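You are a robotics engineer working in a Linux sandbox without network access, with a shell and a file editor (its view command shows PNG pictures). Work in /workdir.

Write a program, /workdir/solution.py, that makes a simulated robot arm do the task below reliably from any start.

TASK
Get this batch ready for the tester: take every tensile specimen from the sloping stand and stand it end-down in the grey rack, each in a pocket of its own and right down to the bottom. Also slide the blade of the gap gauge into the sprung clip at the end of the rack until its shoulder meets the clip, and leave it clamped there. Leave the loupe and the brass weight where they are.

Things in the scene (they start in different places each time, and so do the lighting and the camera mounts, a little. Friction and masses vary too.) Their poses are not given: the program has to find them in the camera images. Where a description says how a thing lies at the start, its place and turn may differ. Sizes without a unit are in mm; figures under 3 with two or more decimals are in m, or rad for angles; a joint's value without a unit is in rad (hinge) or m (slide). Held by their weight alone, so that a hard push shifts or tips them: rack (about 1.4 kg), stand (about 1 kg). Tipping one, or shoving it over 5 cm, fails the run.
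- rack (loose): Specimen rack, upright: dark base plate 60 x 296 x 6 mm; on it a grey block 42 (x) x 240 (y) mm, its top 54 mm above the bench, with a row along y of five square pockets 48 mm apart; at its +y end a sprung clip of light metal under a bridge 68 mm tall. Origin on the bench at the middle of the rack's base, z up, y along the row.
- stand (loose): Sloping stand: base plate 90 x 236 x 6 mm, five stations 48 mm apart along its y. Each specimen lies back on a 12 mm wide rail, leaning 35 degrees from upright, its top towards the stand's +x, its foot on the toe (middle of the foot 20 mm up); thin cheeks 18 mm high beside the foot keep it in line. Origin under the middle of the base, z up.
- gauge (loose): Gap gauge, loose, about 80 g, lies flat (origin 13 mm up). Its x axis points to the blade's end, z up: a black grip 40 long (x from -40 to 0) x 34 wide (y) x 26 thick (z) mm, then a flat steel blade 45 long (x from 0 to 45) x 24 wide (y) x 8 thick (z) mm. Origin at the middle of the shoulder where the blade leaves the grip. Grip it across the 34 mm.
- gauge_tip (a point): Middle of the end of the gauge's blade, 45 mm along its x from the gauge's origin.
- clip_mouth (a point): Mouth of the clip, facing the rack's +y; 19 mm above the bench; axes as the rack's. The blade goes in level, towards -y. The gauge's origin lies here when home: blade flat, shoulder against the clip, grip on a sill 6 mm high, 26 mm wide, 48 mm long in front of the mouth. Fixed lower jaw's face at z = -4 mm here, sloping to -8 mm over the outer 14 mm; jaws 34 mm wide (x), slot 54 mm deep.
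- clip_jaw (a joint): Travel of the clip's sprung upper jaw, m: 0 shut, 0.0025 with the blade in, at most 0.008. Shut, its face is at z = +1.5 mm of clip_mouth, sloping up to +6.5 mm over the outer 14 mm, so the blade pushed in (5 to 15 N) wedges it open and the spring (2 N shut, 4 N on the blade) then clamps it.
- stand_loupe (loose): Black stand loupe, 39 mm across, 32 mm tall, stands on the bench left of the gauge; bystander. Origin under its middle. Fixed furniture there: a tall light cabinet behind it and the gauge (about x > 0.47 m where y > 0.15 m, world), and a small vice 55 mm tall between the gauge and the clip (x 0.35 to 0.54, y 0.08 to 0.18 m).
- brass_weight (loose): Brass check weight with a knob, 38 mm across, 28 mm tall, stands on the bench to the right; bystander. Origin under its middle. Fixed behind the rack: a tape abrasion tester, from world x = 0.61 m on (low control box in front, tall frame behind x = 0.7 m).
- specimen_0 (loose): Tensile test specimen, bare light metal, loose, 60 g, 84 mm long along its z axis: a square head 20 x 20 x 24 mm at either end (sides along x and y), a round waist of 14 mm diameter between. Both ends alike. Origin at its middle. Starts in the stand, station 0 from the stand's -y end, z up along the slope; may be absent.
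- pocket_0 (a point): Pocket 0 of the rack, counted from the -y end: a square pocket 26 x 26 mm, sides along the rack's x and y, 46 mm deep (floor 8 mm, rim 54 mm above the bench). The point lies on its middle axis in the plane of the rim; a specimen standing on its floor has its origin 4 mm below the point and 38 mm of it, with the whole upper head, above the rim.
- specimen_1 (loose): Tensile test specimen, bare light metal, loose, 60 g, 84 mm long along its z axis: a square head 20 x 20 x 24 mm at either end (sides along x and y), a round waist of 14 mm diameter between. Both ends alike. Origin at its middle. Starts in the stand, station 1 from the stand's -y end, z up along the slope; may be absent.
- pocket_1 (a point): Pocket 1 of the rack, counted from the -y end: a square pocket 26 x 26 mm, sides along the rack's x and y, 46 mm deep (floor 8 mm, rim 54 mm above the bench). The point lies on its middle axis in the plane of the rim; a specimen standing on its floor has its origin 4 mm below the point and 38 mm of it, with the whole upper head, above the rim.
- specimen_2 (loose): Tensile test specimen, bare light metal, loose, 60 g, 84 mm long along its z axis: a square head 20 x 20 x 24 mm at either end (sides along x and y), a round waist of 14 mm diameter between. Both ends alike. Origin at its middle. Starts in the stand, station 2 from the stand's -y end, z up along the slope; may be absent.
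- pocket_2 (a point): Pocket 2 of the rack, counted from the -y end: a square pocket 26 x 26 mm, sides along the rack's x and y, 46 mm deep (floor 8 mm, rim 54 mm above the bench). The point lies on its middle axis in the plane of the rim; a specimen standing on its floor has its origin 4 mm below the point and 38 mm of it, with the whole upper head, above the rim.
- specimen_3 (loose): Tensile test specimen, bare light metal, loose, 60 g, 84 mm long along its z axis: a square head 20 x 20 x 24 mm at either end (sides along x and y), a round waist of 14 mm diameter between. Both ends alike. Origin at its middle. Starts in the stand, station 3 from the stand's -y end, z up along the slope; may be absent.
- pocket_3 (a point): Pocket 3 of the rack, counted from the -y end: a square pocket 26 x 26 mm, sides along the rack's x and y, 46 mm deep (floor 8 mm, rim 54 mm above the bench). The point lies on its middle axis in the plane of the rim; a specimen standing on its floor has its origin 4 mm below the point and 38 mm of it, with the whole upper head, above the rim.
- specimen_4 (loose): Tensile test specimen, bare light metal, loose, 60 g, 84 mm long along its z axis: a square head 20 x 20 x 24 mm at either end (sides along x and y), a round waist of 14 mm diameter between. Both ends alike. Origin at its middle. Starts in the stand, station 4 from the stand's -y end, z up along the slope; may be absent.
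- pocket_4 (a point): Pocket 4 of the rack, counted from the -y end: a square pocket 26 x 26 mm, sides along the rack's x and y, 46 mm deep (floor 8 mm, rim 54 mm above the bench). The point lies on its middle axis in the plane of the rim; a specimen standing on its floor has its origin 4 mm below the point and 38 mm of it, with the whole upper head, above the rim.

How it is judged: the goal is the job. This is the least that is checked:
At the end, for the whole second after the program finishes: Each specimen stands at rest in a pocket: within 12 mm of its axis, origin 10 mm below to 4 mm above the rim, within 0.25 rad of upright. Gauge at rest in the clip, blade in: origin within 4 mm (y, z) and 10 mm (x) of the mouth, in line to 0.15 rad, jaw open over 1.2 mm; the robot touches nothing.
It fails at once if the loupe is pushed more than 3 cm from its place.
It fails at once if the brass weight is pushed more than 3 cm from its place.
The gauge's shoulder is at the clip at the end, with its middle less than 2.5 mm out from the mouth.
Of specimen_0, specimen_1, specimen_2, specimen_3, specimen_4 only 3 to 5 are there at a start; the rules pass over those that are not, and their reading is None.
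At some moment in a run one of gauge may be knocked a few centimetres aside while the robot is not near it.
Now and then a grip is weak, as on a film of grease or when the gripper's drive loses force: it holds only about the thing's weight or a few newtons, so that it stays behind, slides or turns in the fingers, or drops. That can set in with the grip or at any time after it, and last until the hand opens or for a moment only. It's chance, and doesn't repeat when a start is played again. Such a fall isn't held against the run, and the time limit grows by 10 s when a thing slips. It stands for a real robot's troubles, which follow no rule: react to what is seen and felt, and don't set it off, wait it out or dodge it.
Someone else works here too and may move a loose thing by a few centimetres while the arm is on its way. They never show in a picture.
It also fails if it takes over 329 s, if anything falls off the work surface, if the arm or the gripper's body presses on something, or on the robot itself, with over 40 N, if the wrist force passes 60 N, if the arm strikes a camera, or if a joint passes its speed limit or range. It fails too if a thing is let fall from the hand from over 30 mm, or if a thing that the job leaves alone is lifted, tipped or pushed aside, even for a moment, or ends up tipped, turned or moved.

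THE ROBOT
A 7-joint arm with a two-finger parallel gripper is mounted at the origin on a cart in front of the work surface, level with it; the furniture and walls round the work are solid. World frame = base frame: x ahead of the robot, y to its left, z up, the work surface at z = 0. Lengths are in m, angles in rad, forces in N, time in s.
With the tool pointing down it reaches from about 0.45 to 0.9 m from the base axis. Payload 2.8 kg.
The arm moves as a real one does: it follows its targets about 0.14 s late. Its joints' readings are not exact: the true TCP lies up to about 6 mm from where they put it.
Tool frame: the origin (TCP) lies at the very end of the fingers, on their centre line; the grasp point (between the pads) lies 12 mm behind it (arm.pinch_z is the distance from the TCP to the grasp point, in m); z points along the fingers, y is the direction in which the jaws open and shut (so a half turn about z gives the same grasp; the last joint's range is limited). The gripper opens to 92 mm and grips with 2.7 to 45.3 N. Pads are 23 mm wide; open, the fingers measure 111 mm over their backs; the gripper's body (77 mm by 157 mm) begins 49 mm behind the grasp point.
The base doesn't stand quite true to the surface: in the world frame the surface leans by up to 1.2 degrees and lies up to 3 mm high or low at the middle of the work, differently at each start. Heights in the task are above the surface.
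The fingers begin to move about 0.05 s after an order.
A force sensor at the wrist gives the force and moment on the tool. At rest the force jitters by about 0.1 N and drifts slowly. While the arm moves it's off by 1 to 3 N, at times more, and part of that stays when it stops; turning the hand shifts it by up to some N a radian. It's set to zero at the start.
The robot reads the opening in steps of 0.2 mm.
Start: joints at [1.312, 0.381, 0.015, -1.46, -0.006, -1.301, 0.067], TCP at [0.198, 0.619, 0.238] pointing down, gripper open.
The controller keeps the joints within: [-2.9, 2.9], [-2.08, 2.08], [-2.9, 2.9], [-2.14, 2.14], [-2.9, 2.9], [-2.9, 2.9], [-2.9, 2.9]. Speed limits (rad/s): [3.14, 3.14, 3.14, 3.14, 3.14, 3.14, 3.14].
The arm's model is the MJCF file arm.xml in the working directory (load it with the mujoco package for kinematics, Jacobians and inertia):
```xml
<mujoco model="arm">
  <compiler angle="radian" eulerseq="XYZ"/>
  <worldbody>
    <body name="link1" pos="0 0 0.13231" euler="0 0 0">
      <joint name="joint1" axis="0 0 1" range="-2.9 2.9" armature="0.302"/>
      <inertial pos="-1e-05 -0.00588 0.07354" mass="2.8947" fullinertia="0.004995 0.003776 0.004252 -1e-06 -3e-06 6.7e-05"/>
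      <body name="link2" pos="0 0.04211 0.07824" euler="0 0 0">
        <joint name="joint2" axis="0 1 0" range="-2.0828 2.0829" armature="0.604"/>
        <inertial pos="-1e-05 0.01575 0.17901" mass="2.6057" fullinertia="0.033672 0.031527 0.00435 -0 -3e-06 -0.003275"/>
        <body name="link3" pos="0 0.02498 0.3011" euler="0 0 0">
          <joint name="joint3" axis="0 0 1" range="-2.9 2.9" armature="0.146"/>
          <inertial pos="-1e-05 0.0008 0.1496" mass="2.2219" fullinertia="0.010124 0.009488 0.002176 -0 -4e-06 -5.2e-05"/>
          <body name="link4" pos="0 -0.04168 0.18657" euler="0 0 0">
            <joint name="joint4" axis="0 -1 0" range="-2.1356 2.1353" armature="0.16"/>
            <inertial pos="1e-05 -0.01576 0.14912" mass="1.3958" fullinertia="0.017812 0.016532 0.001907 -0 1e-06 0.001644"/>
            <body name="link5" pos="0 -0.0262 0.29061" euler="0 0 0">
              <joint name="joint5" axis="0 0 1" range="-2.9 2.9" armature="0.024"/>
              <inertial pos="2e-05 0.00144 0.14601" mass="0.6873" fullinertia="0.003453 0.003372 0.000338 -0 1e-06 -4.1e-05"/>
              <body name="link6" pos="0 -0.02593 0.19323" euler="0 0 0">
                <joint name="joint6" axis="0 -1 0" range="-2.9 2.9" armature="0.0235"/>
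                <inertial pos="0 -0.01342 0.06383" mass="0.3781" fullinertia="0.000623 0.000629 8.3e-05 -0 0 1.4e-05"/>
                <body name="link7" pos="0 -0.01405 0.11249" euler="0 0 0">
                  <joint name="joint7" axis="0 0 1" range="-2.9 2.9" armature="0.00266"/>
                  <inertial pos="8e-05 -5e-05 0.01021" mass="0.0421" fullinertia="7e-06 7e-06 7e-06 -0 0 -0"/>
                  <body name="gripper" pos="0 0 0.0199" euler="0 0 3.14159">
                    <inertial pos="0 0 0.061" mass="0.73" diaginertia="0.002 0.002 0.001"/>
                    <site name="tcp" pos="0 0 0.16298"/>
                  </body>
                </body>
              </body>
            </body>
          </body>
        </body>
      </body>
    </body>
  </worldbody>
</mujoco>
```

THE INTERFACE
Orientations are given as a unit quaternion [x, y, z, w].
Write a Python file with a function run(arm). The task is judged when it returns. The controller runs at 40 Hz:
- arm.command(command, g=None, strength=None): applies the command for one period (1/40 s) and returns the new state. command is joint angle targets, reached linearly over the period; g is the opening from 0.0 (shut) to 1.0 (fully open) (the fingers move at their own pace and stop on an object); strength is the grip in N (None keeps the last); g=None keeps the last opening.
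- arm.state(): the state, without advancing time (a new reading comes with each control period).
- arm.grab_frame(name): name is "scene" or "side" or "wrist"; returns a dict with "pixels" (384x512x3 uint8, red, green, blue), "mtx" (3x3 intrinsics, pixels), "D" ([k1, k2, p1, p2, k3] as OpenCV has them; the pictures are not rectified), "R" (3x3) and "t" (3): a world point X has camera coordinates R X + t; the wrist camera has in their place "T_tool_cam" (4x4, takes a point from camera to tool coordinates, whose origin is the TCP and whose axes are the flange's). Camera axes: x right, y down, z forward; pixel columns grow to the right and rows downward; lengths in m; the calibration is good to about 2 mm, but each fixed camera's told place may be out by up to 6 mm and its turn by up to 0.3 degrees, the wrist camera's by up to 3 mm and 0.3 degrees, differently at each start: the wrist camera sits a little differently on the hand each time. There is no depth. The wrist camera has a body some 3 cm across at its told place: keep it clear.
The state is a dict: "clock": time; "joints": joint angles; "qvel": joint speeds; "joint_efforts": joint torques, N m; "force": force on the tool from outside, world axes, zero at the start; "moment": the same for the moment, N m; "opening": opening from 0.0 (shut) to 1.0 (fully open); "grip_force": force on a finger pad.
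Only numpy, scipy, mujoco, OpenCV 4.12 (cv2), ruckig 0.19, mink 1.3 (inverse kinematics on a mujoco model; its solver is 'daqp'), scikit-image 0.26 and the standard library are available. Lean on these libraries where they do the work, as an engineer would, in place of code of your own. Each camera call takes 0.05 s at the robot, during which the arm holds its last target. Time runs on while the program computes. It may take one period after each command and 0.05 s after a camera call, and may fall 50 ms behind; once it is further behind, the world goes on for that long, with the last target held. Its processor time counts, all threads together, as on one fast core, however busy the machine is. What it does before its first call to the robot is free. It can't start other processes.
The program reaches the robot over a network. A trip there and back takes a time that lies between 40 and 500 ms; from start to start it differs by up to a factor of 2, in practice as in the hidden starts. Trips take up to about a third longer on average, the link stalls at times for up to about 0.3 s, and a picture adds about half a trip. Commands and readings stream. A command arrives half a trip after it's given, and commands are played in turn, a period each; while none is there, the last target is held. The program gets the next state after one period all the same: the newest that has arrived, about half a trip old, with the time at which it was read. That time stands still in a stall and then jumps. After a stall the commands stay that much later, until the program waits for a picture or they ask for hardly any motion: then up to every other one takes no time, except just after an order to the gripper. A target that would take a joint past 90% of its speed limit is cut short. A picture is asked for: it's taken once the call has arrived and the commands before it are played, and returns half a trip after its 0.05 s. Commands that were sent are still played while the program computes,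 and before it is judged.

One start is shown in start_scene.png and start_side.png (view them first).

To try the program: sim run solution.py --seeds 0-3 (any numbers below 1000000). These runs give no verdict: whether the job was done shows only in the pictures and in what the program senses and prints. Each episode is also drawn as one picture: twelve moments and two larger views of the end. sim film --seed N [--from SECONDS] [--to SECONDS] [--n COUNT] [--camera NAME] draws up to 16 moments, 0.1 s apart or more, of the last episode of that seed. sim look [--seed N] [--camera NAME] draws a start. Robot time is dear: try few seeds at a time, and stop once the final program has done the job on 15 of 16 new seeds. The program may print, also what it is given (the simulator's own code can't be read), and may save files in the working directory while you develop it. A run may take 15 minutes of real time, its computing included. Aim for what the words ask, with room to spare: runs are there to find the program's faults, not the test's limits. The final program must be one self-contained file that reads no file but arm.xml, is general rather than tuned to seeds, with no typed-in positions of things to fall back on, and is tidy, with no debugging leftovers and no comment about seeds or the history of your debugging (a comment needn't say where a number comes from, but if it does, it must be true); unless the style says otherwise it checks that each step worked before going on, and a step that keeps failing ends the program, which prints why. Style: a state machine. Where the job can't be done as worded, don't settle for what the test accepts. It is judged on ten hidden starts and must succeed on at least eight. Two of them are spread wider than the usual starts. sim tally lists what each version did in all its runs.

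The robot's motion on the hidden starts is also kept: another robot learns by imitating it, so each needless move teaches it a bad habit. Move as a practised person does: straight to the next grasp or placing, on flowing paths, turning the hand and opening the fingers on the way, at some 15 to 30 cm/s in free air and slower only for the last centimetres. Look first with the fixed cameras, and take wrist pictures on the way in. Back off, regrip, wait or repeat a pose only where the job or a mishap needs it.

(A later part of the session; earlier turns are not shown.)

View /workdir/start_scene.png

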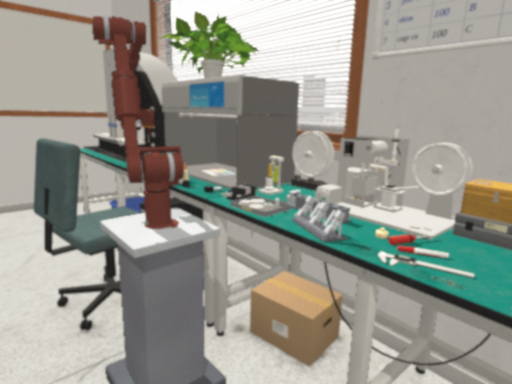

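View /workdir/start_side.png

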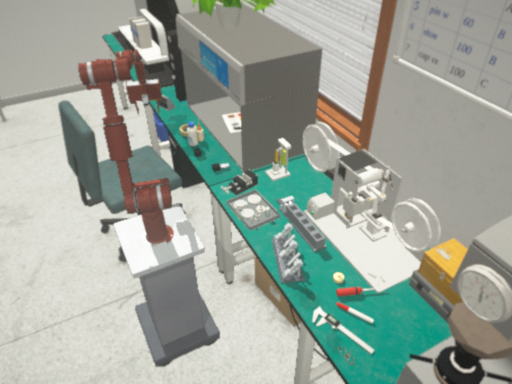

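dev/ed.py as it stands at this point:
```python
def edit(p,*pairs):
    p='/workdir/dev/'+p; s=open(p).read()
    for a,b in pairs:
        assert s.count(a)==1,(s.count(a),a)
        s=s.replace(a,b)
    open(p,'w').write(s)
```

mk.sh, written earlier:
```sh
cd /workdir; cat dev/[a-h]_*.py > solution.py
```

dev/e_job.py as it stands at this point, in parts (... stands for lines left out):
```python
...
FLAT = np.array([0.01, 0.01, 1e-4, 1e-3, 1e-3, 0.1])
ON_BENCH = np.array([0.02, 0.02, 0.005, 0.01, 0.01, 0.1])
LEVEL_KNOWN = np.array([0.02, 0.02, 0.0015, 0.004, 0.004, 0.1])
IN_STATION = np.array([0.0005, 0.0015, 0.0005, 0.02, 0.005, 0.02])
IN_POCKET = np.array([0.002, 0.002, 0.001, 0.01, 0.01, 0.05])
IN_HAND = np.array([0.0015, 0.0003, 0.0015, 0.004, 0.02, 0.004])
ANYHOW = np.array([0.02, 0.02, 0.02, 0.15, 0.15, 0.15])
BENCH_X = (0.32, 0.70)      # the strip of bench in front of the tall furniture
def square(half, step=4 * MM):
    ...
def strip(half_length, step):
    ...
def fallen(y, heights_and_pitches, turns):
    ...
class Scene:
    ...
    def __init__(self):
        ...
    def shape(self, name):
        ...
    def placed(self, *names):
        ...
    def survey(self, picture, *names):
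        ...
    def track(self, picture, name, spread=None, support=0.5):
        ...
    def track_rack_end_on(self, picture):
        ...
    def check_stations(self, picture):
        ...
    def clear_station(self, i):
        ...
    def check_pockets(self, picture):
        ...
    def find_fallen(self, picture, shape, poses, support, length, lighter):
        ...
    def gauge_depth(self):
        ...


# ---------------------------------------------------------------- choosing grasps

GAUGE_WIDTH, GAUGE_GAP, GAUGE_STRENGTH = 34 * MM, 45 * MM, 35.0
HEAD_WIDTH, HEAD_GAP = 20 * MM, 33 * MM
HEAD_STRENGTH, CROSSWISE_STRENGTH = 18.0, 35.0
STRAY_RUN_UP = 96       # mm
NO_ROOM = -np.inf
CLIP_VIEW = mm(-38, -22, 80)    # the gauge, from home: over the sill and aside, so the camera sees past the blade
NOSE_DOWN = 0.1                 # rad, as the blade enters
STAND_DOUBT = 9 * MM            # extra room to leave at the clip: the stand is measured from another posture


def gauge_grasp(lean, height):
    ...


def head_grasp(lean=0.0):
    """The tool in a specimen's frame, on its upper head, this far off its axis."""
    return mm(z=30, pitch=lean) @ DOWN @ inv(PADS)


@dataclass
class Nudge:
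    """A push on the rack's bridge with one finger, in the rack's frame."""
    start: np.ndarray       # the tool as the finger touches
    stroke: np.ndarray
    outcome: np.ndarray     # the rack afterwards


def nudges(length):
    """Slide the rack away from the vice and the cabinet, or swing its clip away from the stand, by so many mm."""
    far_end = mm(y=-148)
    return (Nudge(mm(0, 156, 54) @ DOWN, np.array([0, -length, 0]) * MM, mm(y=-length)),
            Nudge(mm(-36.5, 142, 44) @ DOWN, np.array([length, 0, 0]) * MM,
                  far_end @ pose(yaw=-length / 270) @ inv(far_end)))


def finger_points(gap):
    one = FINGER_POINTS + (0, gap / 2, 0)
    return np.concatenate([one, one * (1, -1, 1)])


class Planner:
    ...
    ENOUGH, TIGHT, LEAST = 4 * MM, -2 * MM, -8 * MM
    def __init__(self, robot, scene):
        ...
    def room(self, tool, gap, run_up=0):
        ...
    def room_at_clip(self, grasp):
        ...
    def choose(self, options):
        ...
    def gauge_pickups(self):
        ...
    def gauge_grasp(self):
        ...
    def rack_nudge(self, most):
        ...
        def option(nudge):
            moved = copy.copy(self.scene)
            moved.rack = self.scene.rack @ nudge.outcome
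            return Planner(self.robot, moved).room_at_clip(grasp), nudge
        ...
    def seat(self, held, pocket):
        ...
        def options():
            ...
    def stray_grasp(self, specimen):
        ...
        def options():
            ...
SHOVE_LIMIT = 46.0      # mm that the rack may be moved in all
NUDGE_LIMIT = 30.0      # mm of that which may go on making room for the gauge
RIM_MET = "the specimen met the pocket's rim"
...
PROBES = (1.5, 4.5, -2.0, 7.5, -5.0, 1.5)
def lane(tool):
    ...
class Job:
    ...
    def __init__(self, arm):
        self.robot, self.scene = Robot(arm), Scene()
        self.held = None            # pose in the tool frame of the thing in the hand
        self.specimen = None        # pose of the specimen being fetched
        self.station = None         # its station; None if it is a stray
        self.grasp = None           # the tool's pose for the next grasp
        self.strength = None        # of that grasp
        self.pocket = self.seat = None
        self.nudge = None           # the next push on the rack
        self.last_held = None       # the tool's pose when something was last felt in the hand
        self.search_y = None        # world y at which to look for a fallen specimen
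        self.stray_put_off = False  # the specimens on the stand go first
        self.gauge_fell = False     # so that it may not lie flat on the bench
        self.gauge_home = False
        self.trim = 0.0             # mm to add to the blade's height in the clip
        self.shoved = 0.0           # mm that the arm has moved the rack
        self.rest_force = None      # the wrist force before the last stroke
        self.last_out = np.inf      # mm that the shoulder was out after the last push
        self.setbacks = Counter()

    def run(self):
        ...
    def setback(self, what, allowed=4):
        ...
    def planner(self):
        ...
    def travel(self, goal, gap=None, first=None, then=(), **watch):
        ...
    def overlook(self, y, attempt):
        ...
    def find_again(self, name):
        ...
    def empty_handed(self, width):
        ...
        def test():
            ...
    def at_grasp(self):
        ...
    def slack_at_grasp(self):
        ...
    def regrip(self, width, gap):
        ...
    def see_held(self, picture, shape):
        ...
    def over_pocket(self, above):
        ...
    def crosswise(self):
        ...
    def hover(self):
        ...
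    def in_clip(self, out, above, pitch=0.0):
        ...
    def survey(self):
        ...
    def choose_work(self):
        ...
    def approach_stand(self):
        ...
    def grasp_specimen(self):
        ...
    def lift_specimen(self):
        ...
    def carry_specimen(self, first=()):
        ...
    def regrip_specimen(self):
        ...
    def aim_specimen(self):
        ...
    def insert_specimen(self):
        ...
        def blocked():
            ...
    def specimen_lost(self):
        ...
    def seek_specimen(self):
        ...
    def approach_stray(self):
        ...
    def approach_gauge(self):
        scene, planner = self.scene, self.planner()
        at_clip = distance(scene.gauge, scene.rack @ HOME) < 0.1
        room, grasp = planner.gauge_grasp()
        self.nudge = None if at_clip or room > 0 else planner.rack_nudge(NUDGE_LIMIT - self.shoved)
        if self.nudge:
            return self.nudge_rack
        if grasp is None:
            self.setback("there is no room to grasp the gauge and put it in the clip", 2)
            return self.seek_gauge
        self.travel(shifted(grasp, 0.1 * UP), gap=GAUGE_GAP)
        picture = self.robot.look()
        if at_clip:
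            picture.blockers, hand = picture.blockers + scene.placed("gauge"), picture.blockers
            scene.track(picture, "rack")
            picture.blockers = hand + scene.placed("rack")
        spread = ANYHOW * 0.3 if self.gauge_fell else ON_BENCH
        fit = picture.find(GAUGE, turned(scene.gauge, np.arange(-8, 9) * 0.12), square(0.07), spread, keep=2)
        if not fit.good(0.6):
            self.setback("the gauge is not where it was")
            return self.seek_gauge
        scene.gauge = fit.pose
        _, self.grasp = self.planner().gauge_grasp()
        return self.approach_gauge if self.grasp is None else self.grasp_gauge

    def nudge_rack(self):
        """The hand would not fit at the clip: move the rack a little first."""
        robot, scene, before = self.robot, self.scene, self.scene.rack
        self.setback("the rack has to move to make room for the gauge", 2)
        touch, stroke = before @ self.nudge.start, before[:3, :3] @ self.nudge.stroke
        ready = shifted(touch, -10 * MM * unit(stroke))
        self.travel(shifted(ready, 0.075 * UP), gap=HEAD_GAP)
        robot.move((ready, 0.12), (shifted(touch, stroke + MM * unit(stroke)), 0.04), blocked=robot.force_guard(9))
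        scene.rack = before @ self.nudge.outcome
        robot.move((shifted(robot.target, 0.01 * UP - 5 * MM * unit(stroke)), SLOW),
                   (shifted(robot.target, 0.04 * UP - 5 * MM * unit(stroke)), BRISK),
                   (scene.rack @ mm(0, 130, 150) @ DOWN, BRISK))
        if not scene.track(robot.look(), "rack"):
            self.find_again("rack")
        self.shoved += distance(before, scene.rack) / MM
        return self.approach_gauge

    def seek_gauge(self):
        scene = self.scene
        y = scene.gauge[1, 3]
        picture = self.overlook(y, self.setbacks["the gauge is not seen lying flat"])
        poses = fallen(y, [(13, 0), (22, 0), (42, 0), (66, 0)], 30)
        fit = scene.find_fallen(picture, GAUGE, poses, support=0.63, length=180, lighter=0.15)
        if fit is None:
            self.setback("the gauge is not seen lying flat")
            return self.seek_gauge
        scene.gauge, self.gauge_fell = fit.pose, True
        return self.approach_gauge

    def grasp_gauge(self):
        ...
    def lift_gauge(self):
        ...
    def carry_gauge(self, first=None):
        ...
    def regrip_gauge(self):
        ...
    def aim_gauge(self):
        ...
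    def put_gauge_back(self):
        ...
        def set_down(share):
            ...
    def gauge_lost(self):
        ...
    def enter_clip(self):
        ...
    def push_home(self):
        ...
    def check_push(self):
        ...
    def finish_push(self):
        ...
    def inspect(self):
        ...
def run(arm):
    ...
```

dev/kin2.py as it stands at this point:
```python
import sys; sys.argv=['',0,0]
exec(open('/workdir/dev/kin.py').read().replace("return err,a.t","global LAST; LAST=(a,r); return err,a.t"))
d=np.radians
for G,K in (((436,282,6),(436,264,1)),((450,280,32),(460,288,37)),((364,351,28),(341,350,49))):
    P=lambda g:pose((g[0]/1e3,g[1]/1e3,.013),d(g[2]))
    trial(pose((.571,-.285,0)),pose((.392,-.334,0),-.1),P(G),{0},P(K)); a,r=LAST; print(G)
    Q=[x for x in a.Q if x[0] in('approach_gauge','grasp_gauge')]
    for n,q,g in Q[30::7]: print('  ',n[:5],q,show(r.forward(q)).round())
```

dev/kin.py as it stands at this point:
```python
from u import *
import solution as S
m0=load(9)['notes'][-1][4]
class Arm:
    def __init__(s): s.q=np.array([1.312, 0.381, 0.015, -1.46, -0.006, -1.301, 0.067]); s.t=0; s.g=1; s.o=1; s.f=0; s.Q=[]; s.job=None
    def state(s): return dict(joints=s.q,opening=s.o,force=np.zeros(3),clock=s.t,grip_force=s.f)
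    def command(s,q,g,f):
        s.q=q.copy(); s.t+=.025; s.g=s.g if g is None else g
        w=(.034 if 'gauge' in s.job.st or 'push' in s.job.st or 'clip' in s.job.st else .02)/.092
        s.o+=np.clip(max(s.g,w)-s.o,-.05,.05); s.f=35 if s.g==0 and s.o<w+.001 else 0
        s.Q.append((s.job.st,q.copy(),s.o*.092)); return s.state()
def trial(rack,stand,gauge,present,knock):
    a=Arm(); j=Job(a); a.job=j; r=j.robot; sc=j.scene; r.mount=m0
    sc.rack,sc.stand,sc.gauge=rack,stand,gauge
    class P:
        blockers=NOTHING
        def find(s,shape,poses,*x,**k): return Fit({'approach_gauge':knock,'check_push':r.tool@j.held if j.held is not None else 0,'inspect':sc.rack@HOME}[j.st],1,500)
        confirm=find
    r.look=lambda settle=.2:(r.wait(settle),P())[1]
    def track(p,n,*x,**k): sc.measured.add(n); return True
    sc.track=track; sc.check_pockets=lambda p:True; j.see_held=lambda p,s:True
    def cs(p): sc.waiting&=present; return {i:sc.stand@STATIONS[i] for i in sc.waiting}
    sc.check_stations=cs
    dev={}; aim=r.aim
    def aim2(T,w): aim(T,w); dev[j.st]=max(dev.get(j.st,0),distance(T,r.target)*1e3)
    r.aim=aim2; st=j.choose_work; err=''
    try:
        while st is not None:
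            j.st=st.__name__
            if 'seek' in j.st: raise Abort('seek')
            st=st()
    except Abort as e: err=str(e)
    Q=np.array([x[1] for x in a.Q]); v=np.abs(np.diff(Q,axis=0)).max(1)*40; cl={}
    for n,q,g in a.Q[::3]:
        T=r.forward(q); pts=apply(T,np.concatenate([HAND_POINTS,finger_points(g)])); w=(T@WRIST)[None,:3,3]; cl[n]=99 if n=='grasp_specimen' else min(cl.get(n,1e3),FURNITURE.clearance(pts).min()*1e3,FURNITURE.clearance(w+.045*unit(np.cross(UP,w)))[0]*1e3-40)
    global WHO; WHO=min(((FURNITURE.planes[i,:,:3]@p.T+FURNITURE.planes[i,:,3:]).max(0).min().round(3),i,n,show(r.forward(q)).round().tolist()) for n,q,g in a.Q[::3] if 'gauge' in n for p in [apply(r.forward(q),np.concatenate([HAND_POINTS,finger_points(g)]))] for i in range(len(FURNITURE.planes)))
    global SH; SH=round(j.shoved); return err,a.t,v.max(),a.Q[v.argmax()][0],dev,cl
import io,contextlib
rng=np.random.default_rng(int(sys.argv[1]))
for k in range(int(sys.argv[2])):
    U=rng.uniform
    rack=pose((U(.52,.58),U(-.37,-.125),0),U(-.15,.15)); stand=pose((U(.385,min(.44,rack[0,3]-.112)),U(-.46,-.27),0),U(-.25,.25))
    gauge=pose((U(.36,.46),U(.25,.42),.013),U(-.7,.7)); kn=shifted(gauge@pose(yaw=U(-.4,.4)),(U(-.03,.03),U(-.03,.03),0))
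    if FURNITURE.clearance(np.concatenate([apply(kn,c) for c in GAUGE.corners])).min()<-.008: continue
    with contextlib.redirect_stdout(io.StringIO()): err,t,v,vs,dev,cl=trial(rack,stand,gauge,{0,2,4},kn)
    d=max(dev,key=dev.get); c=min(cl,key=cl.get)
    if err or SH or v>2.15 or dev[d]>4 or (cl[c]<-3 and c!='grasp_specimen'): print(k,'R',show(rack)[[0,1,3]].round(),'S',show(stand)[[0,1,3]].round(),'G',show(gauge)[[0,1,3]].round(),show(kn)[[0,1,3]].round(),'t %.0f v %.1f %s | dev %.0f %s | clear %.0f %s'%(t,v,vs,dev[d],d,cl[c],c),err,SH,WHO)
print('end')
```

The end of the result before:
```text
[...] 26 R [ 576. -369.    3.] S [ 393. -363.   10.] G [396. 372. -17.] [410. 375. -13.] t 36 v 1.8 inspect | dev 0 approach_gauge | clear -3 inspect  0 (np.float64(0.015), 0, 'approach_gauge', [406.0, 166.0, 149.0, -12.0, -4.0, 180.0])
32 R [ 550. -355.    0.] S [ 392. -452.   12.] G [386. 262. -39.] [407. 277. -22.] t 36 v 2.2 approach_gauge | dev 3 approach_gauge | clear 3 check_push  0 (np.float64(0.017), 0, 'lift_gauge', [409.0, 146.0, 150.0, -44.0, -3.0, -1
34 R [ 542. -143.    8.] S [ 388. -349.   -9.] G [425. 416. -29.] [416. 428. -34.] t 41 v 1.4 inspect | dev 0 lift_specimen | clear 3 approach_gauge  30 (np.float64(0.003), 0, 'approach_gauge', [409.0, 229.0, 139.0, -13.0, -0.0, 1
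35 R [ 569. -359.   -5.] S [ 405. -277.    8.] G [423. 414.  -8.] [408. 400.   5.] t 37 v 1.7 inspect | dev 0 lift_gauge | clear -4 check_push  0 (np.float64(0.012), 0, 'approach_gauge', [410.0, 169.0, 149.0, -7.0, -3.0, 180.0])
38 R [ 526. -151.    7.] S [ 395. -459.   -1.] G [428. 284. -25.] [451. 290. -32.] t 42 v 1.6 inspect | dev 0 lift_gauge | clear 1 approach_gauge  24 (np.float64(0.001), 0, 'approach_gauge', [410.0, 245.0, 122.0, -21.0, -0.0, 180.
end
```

```bash
cd /workdir && python - <<'E'
import sys; sys.path.insert(0,'dev')
from ed import edit
edit('e_job.py',
('''    """Slide the rack away from the vice and the cabinet, or swing its clip away from the stand, by so many mm."""
    far_end = mm(y=-148)
    return (Nudge(mm(0, 156, 54) @ DOWN, np.array([0, -length, 0]) * MM, mm(y=-length)),
            Nudge(mm(-36.5, 142, 44) @ DOWN, np.array([length, 0, 0]) * MM,
                  far_end @ pose(yaw=-length / 270) @ inv(far_end)))
''','''    """Slide the rack so many mm away from the vice and the cabinet, or swing its clip to either side."""
    yield Nudge(mm(0, 156, 54) @ DOWN, np.array([0, -length, 0]) * MM, mm(y=-length))
    far_end = mm(y=-148)
    for side in (1, -1):
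        yield Nudge(mm(-36.5 * side, 142, 44) @ DOWN, np.array([length * side, 0, 0]) * MM,
                    far_end @ pose(yaw=-length * side / 270) @ inv(far_end))
'''))
E
sh dev/mk.sh
python - <<'E'
s=open('/workdir/dev/kin.py').read()
s=s.replace("    global WHO; WHO=min(((","    global WHO; WHO=None if 1 else min(((")
s=s.replace("U(-.37,-.125),0)","U(-.37,float(sys.argv[3])),0)").replace("U(-.46,-.27),0)","U(float(sys.argv[4]),-.27),0)")
open('/workdir/dev/kin.py','w').write(s)
E
python dev/kin.py 1 40 -.125 -.46 > /tmp/k1.txt 2>&1 &
for s in 2 3 4; do python dev/kin.py $s 30 -.31 -.35 > /tmp/k$s.txt 2>&1 & done; wait; cut -c1-230 /tmp/k[1-4].txt
```

```text
5 R [ 536. -368.    3.] S [ 413. -301.   -6.] G [382. 359.  24.] [361. 358.  46.] t 40 v 2.1 grasp_gauge | dev 0 grasp_gauge | clear 1 push_home  10 None
14 R [ 532. -128.    4.] S [ 398. -338.   -3.] G [398. 336. -39.] [426. 323. -39.] t 40 v 1.3 inspect | dev 0 lift_gauge | clear -4 lift_gauge  30 None
22 R [ 570. -355.   -7.] S [ 438. -317.   -5.] G [373. 316. -13.] [368. 291.   4.] t 40 v 2.2 approach_gauge | dev 6 approach_gauge | clear -16 nudge_rack  16 None
28 R [ 565. -339.    5.] S [ 431. -426.    4.] G [380. 291.  -0.] [378. 294.   1.] t 36 v 2.2 lift_gauge | dev 1 lift_gauge | clear 1 inspect  0 None
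30 R [ 570. -357.    6.] S [ 430. -284.    5.] G [376. 325.  -5.] [369. 336.   1.] t 36 v 2.2 approach_gauge | dev 4 approach_gauge | clear 0 check_push  0 None
end
8 R [ 551. -370.   -6.] S [ 396. -315.   -6.] G [421. 299.  33.] [395. 281.  54.] t 40 v 1.4 inspect | dev 0 lift_gauge | clear -9 nudge_rack  13 None
11 R [ 578. -367.    7.] S [ 416. -293.   -9.] G [415. 299. -32.] [439. 309. -54.] t 40 v 1.8 inspect | dev 0 approach_gauge | clear -8 nudge_rack  3 None
13 R [ 548. -335.    2.] S [ 420. -279.   -7.] G [375. 316.   6.] [388. 331.  27.] t 40 v 2.2 grasp_gauge | dev 7 grasp_gauge | clear 3 push_home  7 None
14 R [ 578. -354.   -4.] S [ 408. -326.    4.] G [455. 276.   1.] [455. 301.  10.] t 41 v 2.1 lift_gauge | dev 0 grasp_gauge | clear -16 nudge_rack  16 None
16 R [ 563. -356.   -7.] S [ 426. -347.    6.] G [388. 333.  31.] [386. 324.  20.] t 40 v 1.5 inspect | dev 0 lift_gauge | clear -11 nudge_rack  16 None
19 R [ 534. -366.   -6.] S [ 398. -343.  -10.] G [364. 356.  -1.] [366. 351. -12.] t 36 v 2.2 approach_gauge | dev 8 approach_gauge | clear -1 push_home  0 None
21 R [ 569. -343.   -4.] S [ 408. -329.    7.] G [366. 299. -14.] [380. 280. -29.] t 36 v 2.2 approach_gauge | dev 2 approach_gauge | clear 2 inspect  0 None
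22 R [ 538. -367.    4.] S [ 400. -298.   -8.] G [362. 305.  22.] [353. 326.  38.] t 40 v 1.4 inspect | dev 0 lift_gauge | clear 5 inspect  10 None
24 R [ 541. -340.   -7.] S [ 399. -292.  -11.] G [406. 290. -27.] [425. 301. -44.] t 35 v 2.2 approach_gauge | dev 0 approach_gauge | clear 1 check_push  0 None
27 R [ 523. -342.    6.] S [ 405. -297.   10.] G [426. 288.  24.] [449. 278.  18.] t 36 v 2.2 grasp_gauge | dev 2 grasp_gauge | clear 9 grasp_gauge  0 None
end
2 R [ 574. -335.   -0.] S [ 428. -348.    6.] G [397. 265.  13.] [380. 273.  33.] t 39 v 1.4 inspect | dev 0 grasp_gauge | clear -11 nudge_rack  16 None
5 R [ 531. -325.    4.] S [ 404. -276.   -8.] G [445. 279.  37.] [452. 307.  43.] t 41 v 2.2 grasp_gauge | dev 0 grasp_gauge | clear 3 lift_gauge  16 None
8 R [ 553. -358.   -0.] S [ 392. -312.    1.] G [437. 317. -39.] [420. 331. -37.] t 39 v 1.4 inspect | dev 0 lift_specimen | clear 1 approach_gauge  3 None
11 R [ 555. -364.   -1.] S [ 406. -293.  -12.] G [377. 337.  -8.] [367. 319.  -0.] t 40 v 2.2 approach_gauge | dev 5 approach_gauge | clear -3 nudge_rack  3 None
12 R [ 576. -355.   -6.] S [ 400. -323.   -8.] G [414. 409. -30.] [424. 432. -34.] t 41 v 1.7 inspect | dev 0 inspect | clear -16 nudge_rack  16 None
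13 R [ 580. -361.    1.] S [ 433. -346.    3.] G [377. 381.  35.] [348. 354.  37.] t 40 v 2.2 lift_gauge | dev 0 lift_gauge | clear -11 nudge_rack  13 None
15 R [ 551. -360.   -1.] S [ 432. -305.   13.] G [360. 308.  22.] [364. 318.  30.] t 39 v 1.4 inspect | dev 0 lift_gauge | clear 1 nudge_rack  3 None
18 R [ 574. -346.   -4.] S [ 406. -297.  -10.] G [409. 362.  18.] [427. 358.  -5.] t 40 v 1.8 inspect | dev 0 grasp_gauge | clear -11 nudge_rack  16 None
20 R [ 574. -358.   -1.] S [ 424. -291.   -1.] G [424. 364. -12.] [429. 376.  -5.] t 40 v 1.6 inspect | dev 0 inspect | clear -11 nudge_rack  13 None
21 R [ 551. -350.   -1.] S [ 435. -335.  -10.] G [361. 395.  39.] [347. 377.  27.] t 40 v 1.4 inspect | dev 0 lift_gauge | clear 1 nudge_rack  3 None
25 R [ 553. -356.   -5.] S [ 440. -349.    5.] G [448. 289. -36.] [438. 287. -41.] t 40 v 1.5 inspect | dev 0 inspect | clear -9 nudge_rack  13 None
27 R [ 568. -361.   -2.] S [ 419. -348.   10.] G [402. 292. -22.] [374. 277. -15.] t 40 v 1.4 inspect | dev 0 lift_gauge | clear -11 nudge_rack  13 None
end
2 R [ 550. -340.    0.] S [ 436. -322.   -8.] G [412. 359.  35.] [398. 385.  39.] t 36 v 2.2 lift_gauge | dev 0 lift_gauge | clear 2 check_push  0 None
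15 R [ 576. -369.    8.] S [ 394. -283.   -6.] G [399. 273. -37.] [414. 250. -26.] t 37 v 2.2 approach_gauge | dev 0 approach_gauge | clear 1 push_home  0 None
18 R [ 528. -322.   -4.] S [ 400. -286.   -4.] G [449. 337.  36.] [478. 350.  48.] t 36 v 1.5 inspect | dev 0 lift_gauge | clear -5 lift_gauge  0 None
26 R [ 576. -370.    3.] S [ 393. -309.   10.] G [396. 372. -17.] [410. 375. -13.] t 41 v 1.4 inspect | dev 0 approach_stand | clear -10 nudge_rack  13 None
27 R [ 539. -326.   -6.] S [ 399. -287.    0.] G [369. 365.  33.] [395. 336.  18.] t 36 v 2.2 lift_gauge | dev 3 lift_gauge | clear 3 inspect  0 None
29 R [ 529. -330.   -7.] S [ 406. -315.    0.] G [435. 303.  16.] [449. 309.  35.] t 36 v 2.2 grasp_gauge | dev 0 grasp_gauge | clear 4 push_home  0 None
end
```

```bash
cd /workdir && python - <<'E'
import sys,re; sys.path.insert(0,'dev')
from ed import edit
s=open('dev/e_job.py').read()
a=s.index('@dataclass\nclass Nudge'); b=s.index('def finger_points')
s=s[:a]+'''def nudges(length):
    """Moves of the rack that take its bridge so many mm: along the row, or aside with the far end staying put."""
    far_end = mm(y=-148)
    for signed in (-length, length):
        yield mm(y=signed)
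        yield far_end @ pose(yaw=signed * MM / distance(far_end, BRIDGE_GRASP)) @ inv(far_end)


'''+s[b:]
a=s.index('    def nudge_rack(self)'); b=s.index('    def seek_gauge')
s=s[:a]+'''    def nudge_rack(self):
        """The hand would not fit at the clip: first draw the rack a little way over the bench by its bridge."""
        robot, scene = self.robot, self.scene
        self.setback("the rack has to move to make room for the gauge", 3)
        self.travel(scene.rack @ mm(z=85) @ BRIDGE_GRASP, gap=HEAD_GAP)
        if not scene.track(robot.look(), "rack"):
            self.find_again("rack")
            return self.approach_gauge
        nudge, before = self.planner().rack_nudge(NUDGE_LIMIT - self.shoved), scene.rack
        if nudge is None:
            return self.approach_gauge
        reached = robot.move((before @ mm(z=20) @ BRIDGE_GRASP, BRISK), (before @ BRIDGE_GRASP, SLOW),
                             blocked=robot.force_guard(8))
        if reached and robot.grip(BRIDGE_WIDTH, GAUGE_STRENGTH):
            robot.move((before @ nudge @ BRIDGE_GRASP, 0.04), blocked=robot.force_guard(20))
            scene.rack = robot.target @ inv(BRIDGE_GRASP)
            self.shoved += distance(before, scene.rack) / MM
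        robot.release(HEAD_GAP)
        return self.approach_gauge

'''+s[b:]
open('dev/e_job.py','w').write(s)
edit('e_job.py',
("moved.rack = self.scene.rack @ nudge.outcome","moved.rack = self.scene.rack @ nudge"),
("        self.nudge = None           # the next push on the rack\n",""),
('''        self.nudge = None if at_clip or room > 0 else planner.rack_nudge(NUDGE_LIMIT - self.shoved)
        if self.nudge:
''','''        if not at_clip and room < 0 and planner.rack_nudge(NUDGE_LIMIT - self.shoved) is not None:
'''),
('''STRAY_RUN_UP = 96 ''','''BRIDGE_WIDTH, BRIDGE_GRASP = 19 * MM, mm(0, 122.5, 57) @ DOWN
STRAY_RUN_UP = 96 '''))
E
sh dev/mk.sh
sed -i "s/w=(.034 if 'gauge' in s.job.st/w=(.019 if 'nudge' in s.job.st else .034 if 'gauge' in s.job.st/" dev/kin.py
python dev/kin.py 1 40 -.125 -.46 > /tmp/k1.txt 2>&1 &
for s in 2 3 4; do python dev/kin.py $s 30 -.31 -.35 > /tmp/k$s.txt 2>&1 & done; wait; cut -c1-230 /tmp/k[1-4].txt
```

```text
5 R [ 536. -368.    3.] S [ 413. -301.   -6.] G [382. 359.  24.] [361. 358.  46.] t 40 v 1.8 grasp_gauge | dev 0 grasp_gauge | clear 1 push_home  10 None
14 R [ 532. -128.    4.] S [ 398. -338.   -3.] G [398. 336. -39.] [426. 323. -39.] t 40 v 1.3 inspect | dev 0 lift_gauge | clear -3 lift_gauge  30 None
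22 R [ 570. -355.   -7.] S [ 438. -317.   -5.] G [373. 316. -13.] [368. 291.   4.] t 39 v 2.2 approach_gauge | dev 6 approach_gauge | clear -2 inspect  16 None
28 R [ 565. -339.    5.] S [ 431. -426.    4.] G [380. 291.  -0.] [378. 294.   1.] t 36 v 2.2 lift_gauge | dev 1 lift_gauge | clear 1 inspect  0 None
30 R [ 570. -357.    6.] S [ 430. -284.    5.] G [376. 325.  -5.] [369. 336.   1.] t 36 v 2.2 approach_gauge | dev 4 approach_gauge | clear 0 check_push  0 None
end
8 R [ 551. -370.   -6.] S [ 396. -315.   -6.] G [421. 299.  33.] [395. 281.  54.] t 39 v 1.4 inspect | dev 0 lift_gauge | clear 9 push_home  13 None
11 R [ 578. -367.    7.] S [ 416. -293.   -9.] G [415. 299. -32.] [439. 309. -54.] t 39 v 1.8 inspect | dev 0 approach_gauge | clear 1 push_home  3 None
13 R [ 548. -335.    2.] S [ 420. -279.   -7.] G [375. 316.   6.] [388. 331.  27.] t 40 v 1.5 inspect | dev 0 lift_gauge | clear 13 lift_gauge  30 None
14 R [ 578. -354.   -4.] S [ 408. -326.    4.] G [455. 276.   1.] [455. 301.  10.] t 41 v 2.1 lift_gauge | dev 0 grasp_gauge | clear 4 inspect  16 None
16 R [ 563. -356.   -7.] S [ 426. -347.    6.] G [388. 333.  31.] [386. 324.  20.] t 40 v 2.2 lift_gauge | dev 2 lift_gauge | clear 1 push_home  16 None
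19 R [ 534. -366.   -6.] S [ 398. -343.  -10.] G [364. 356.  -1.] [366. 351. -12.] t 36 v 2.2 approach_gauge | dev 8 approach_gauge | clear -1 push_home  0 None
21 R [ 569. -343.   -4.] S [ 408. -329.    7.] G [366. 299. -14.] [380. 280. -29.] t 36 v 2.2 approach_gauge | dev 2 approach_gauge | clear 2 inspect  0 None
22 R [ 538. -367.    4.] S [ 400. -298.   -8.] G [362. 305.  22.] [353. 326.  38.] t 39 v 1.5 inspect | dev 0 lift_gauge | clear 5 check_push  10 None
24 R [ 541. -340.   -7.] S [ 399. -292.  -11.] G [406. 290. -27.] [425. 301. -44.] t 35 v 2.2 approach_gauge | dev 0 approach_gauge | clear 1 check_push  0 None
27 R [ 523. -342.    6.] S [ 405. -297.   10.] G [426. 288.  24.] [449. 278.  18.] t 36 v 2.2 grasp_gauge | dev 2 grasp_gauge | clear 9 grasp_gauge  0 None
end
2 R [ 574. -335.   -0.] S [ 428. -348.    6.] G [397. 265.  13.] [380. 273.  33.] t 39 v 1.4 inspect | dev 0 grasp_gauge | clear 2 approach_stand  24 None
5 R [ 531. -325.    4.] S [ 404. -276.   -8.] G [445. 279.  37.] [452. 307.  43.] t 41 v 2.2 lift_gauge | dev 0 lift_gauge | clear 3 lift_gauge  24 None
8 R [ 553. -358.   -0.] S [ 392. -312.    1.] G [437. 317. -39.] [420. 331. -37.] t 39 v 1.4 inspect | dev 0 lift_specimen | clear 1 approach_gauge  3 None
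11 R [ 555. -364.   -1.] S [ 406. -293.  -12.] G [377. 337.  -8.] [367. 319.  -0.] t 39 v 2.2 approach_gauge | dev 5 approach_gauge | clear 0 check_push  3 None
12 R [ 576. -355.   -6.] S [ 400. -323.   -8.] G [414. 409. -30.] [424. 432. -34.] t 22 v 1.1 approach_stand | dev 0 lift_specimen | clear 21 approach_stand seek 0 None
13 R [ 580. -361.    1.] S [ 433. -346.    3.] G [377. 381.  35.] [348. 354.  37.] t 40 v 1.5 inspect | dev 0 lift_gauge | clear 2 approach_stand  16 None
15 R [ 551. -360.   -1.] S [ 432. -305.   13.] G [360. 308.  22.] [364. 318.  30.] t 39 v 1.4 inspect | dev 0 lift_gauge | clear 2 approach_stand  3 None
18 R [ 574. -346.   -4.] S [ 406. -297.  -10.] G [409. 362.  18.] [427. 358.  -5.] t 40 v 1.5 inspect | dev 0 inspect | clear 4 inspect  30 None
20 R [ 574. -358.   -1.] S [ 424. -291.   -1.] G [424. 364. -12.] [429. 376.  -5.] t 40 v 1.7 inspect | dev 0 inspect | clear 1 push_home  13 None
21 R [ 551. -350.   -1.] S [ 435. -335.  -10.] G [361. 395.  39.] [347. 377.  27.] t 39 v 1.4 inspect | dev 0 lift_gauge | clear 2 approach_stand  3 None
25 R [ 553. -356.   -5.] S [ 440. -349.    5.] G [448. 289. -36.] [438. 287. -41.] t 39 v 1.5 inspect | dev 0 inspect | clear 2 approach_stand  13 None
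27 R [ 568. -361.   -2.] S [ 419. -348.   10.] G [402. 292. -22.] [374. 277. -15.] t 39 v 1.4 inspect | dev 0 lift_gauge | clear 2 approach_stand  13 None
end
2 R [ 550. -340.    0.] S [ 436. -322.   -8.] G [412. 359.  35.] [398. 385.  39.] t 36 v 2.2 lift_gauge | dev 0 lift_gauge | clear 2 check_push  0 None
15 R [ 576. -369.    8.] S [ 394. -283.   -6.] G [399. 273. -37.] [414. 250. -26.] t 37 v 2.2 approach_gauge | dev 0 approach_gauge | clear 1 push_home  0 None
18 R [ 528. -322.   -4.] S [ 400. -286.   -4.] G [449. 337.  36.] [478. 350.  48.] t 36 v 1.5 inspect | dev 0 lift_gauge | clear -5 lift_gauge  0 None
26 R [ 576. -370.    3.] S [ 393. -309.   10.] G [396. 372. -17.] [410. 375. -13.] t 40 v 1.4 inspect | dev 0 approach_stand | clear 9 lift_gauge  13 None
27 R [ 539. -326.   -6.] S [ 399. -287.    0.] G [369. 365.  33.] [395. 336.  18.] t 36 v 2.2 lift_gauge | dev 3 lift_gauge | clear 3 inspect  0 None
29 R [ 529. -330.   -7.] S [ 406. -315.    0.] G [435. 303.  16.] [449. 309.  35.] t 36 v 2.2 grasp_gauge | dev 0 grasp_gauge | clear 4 push_home  0 None
end
```

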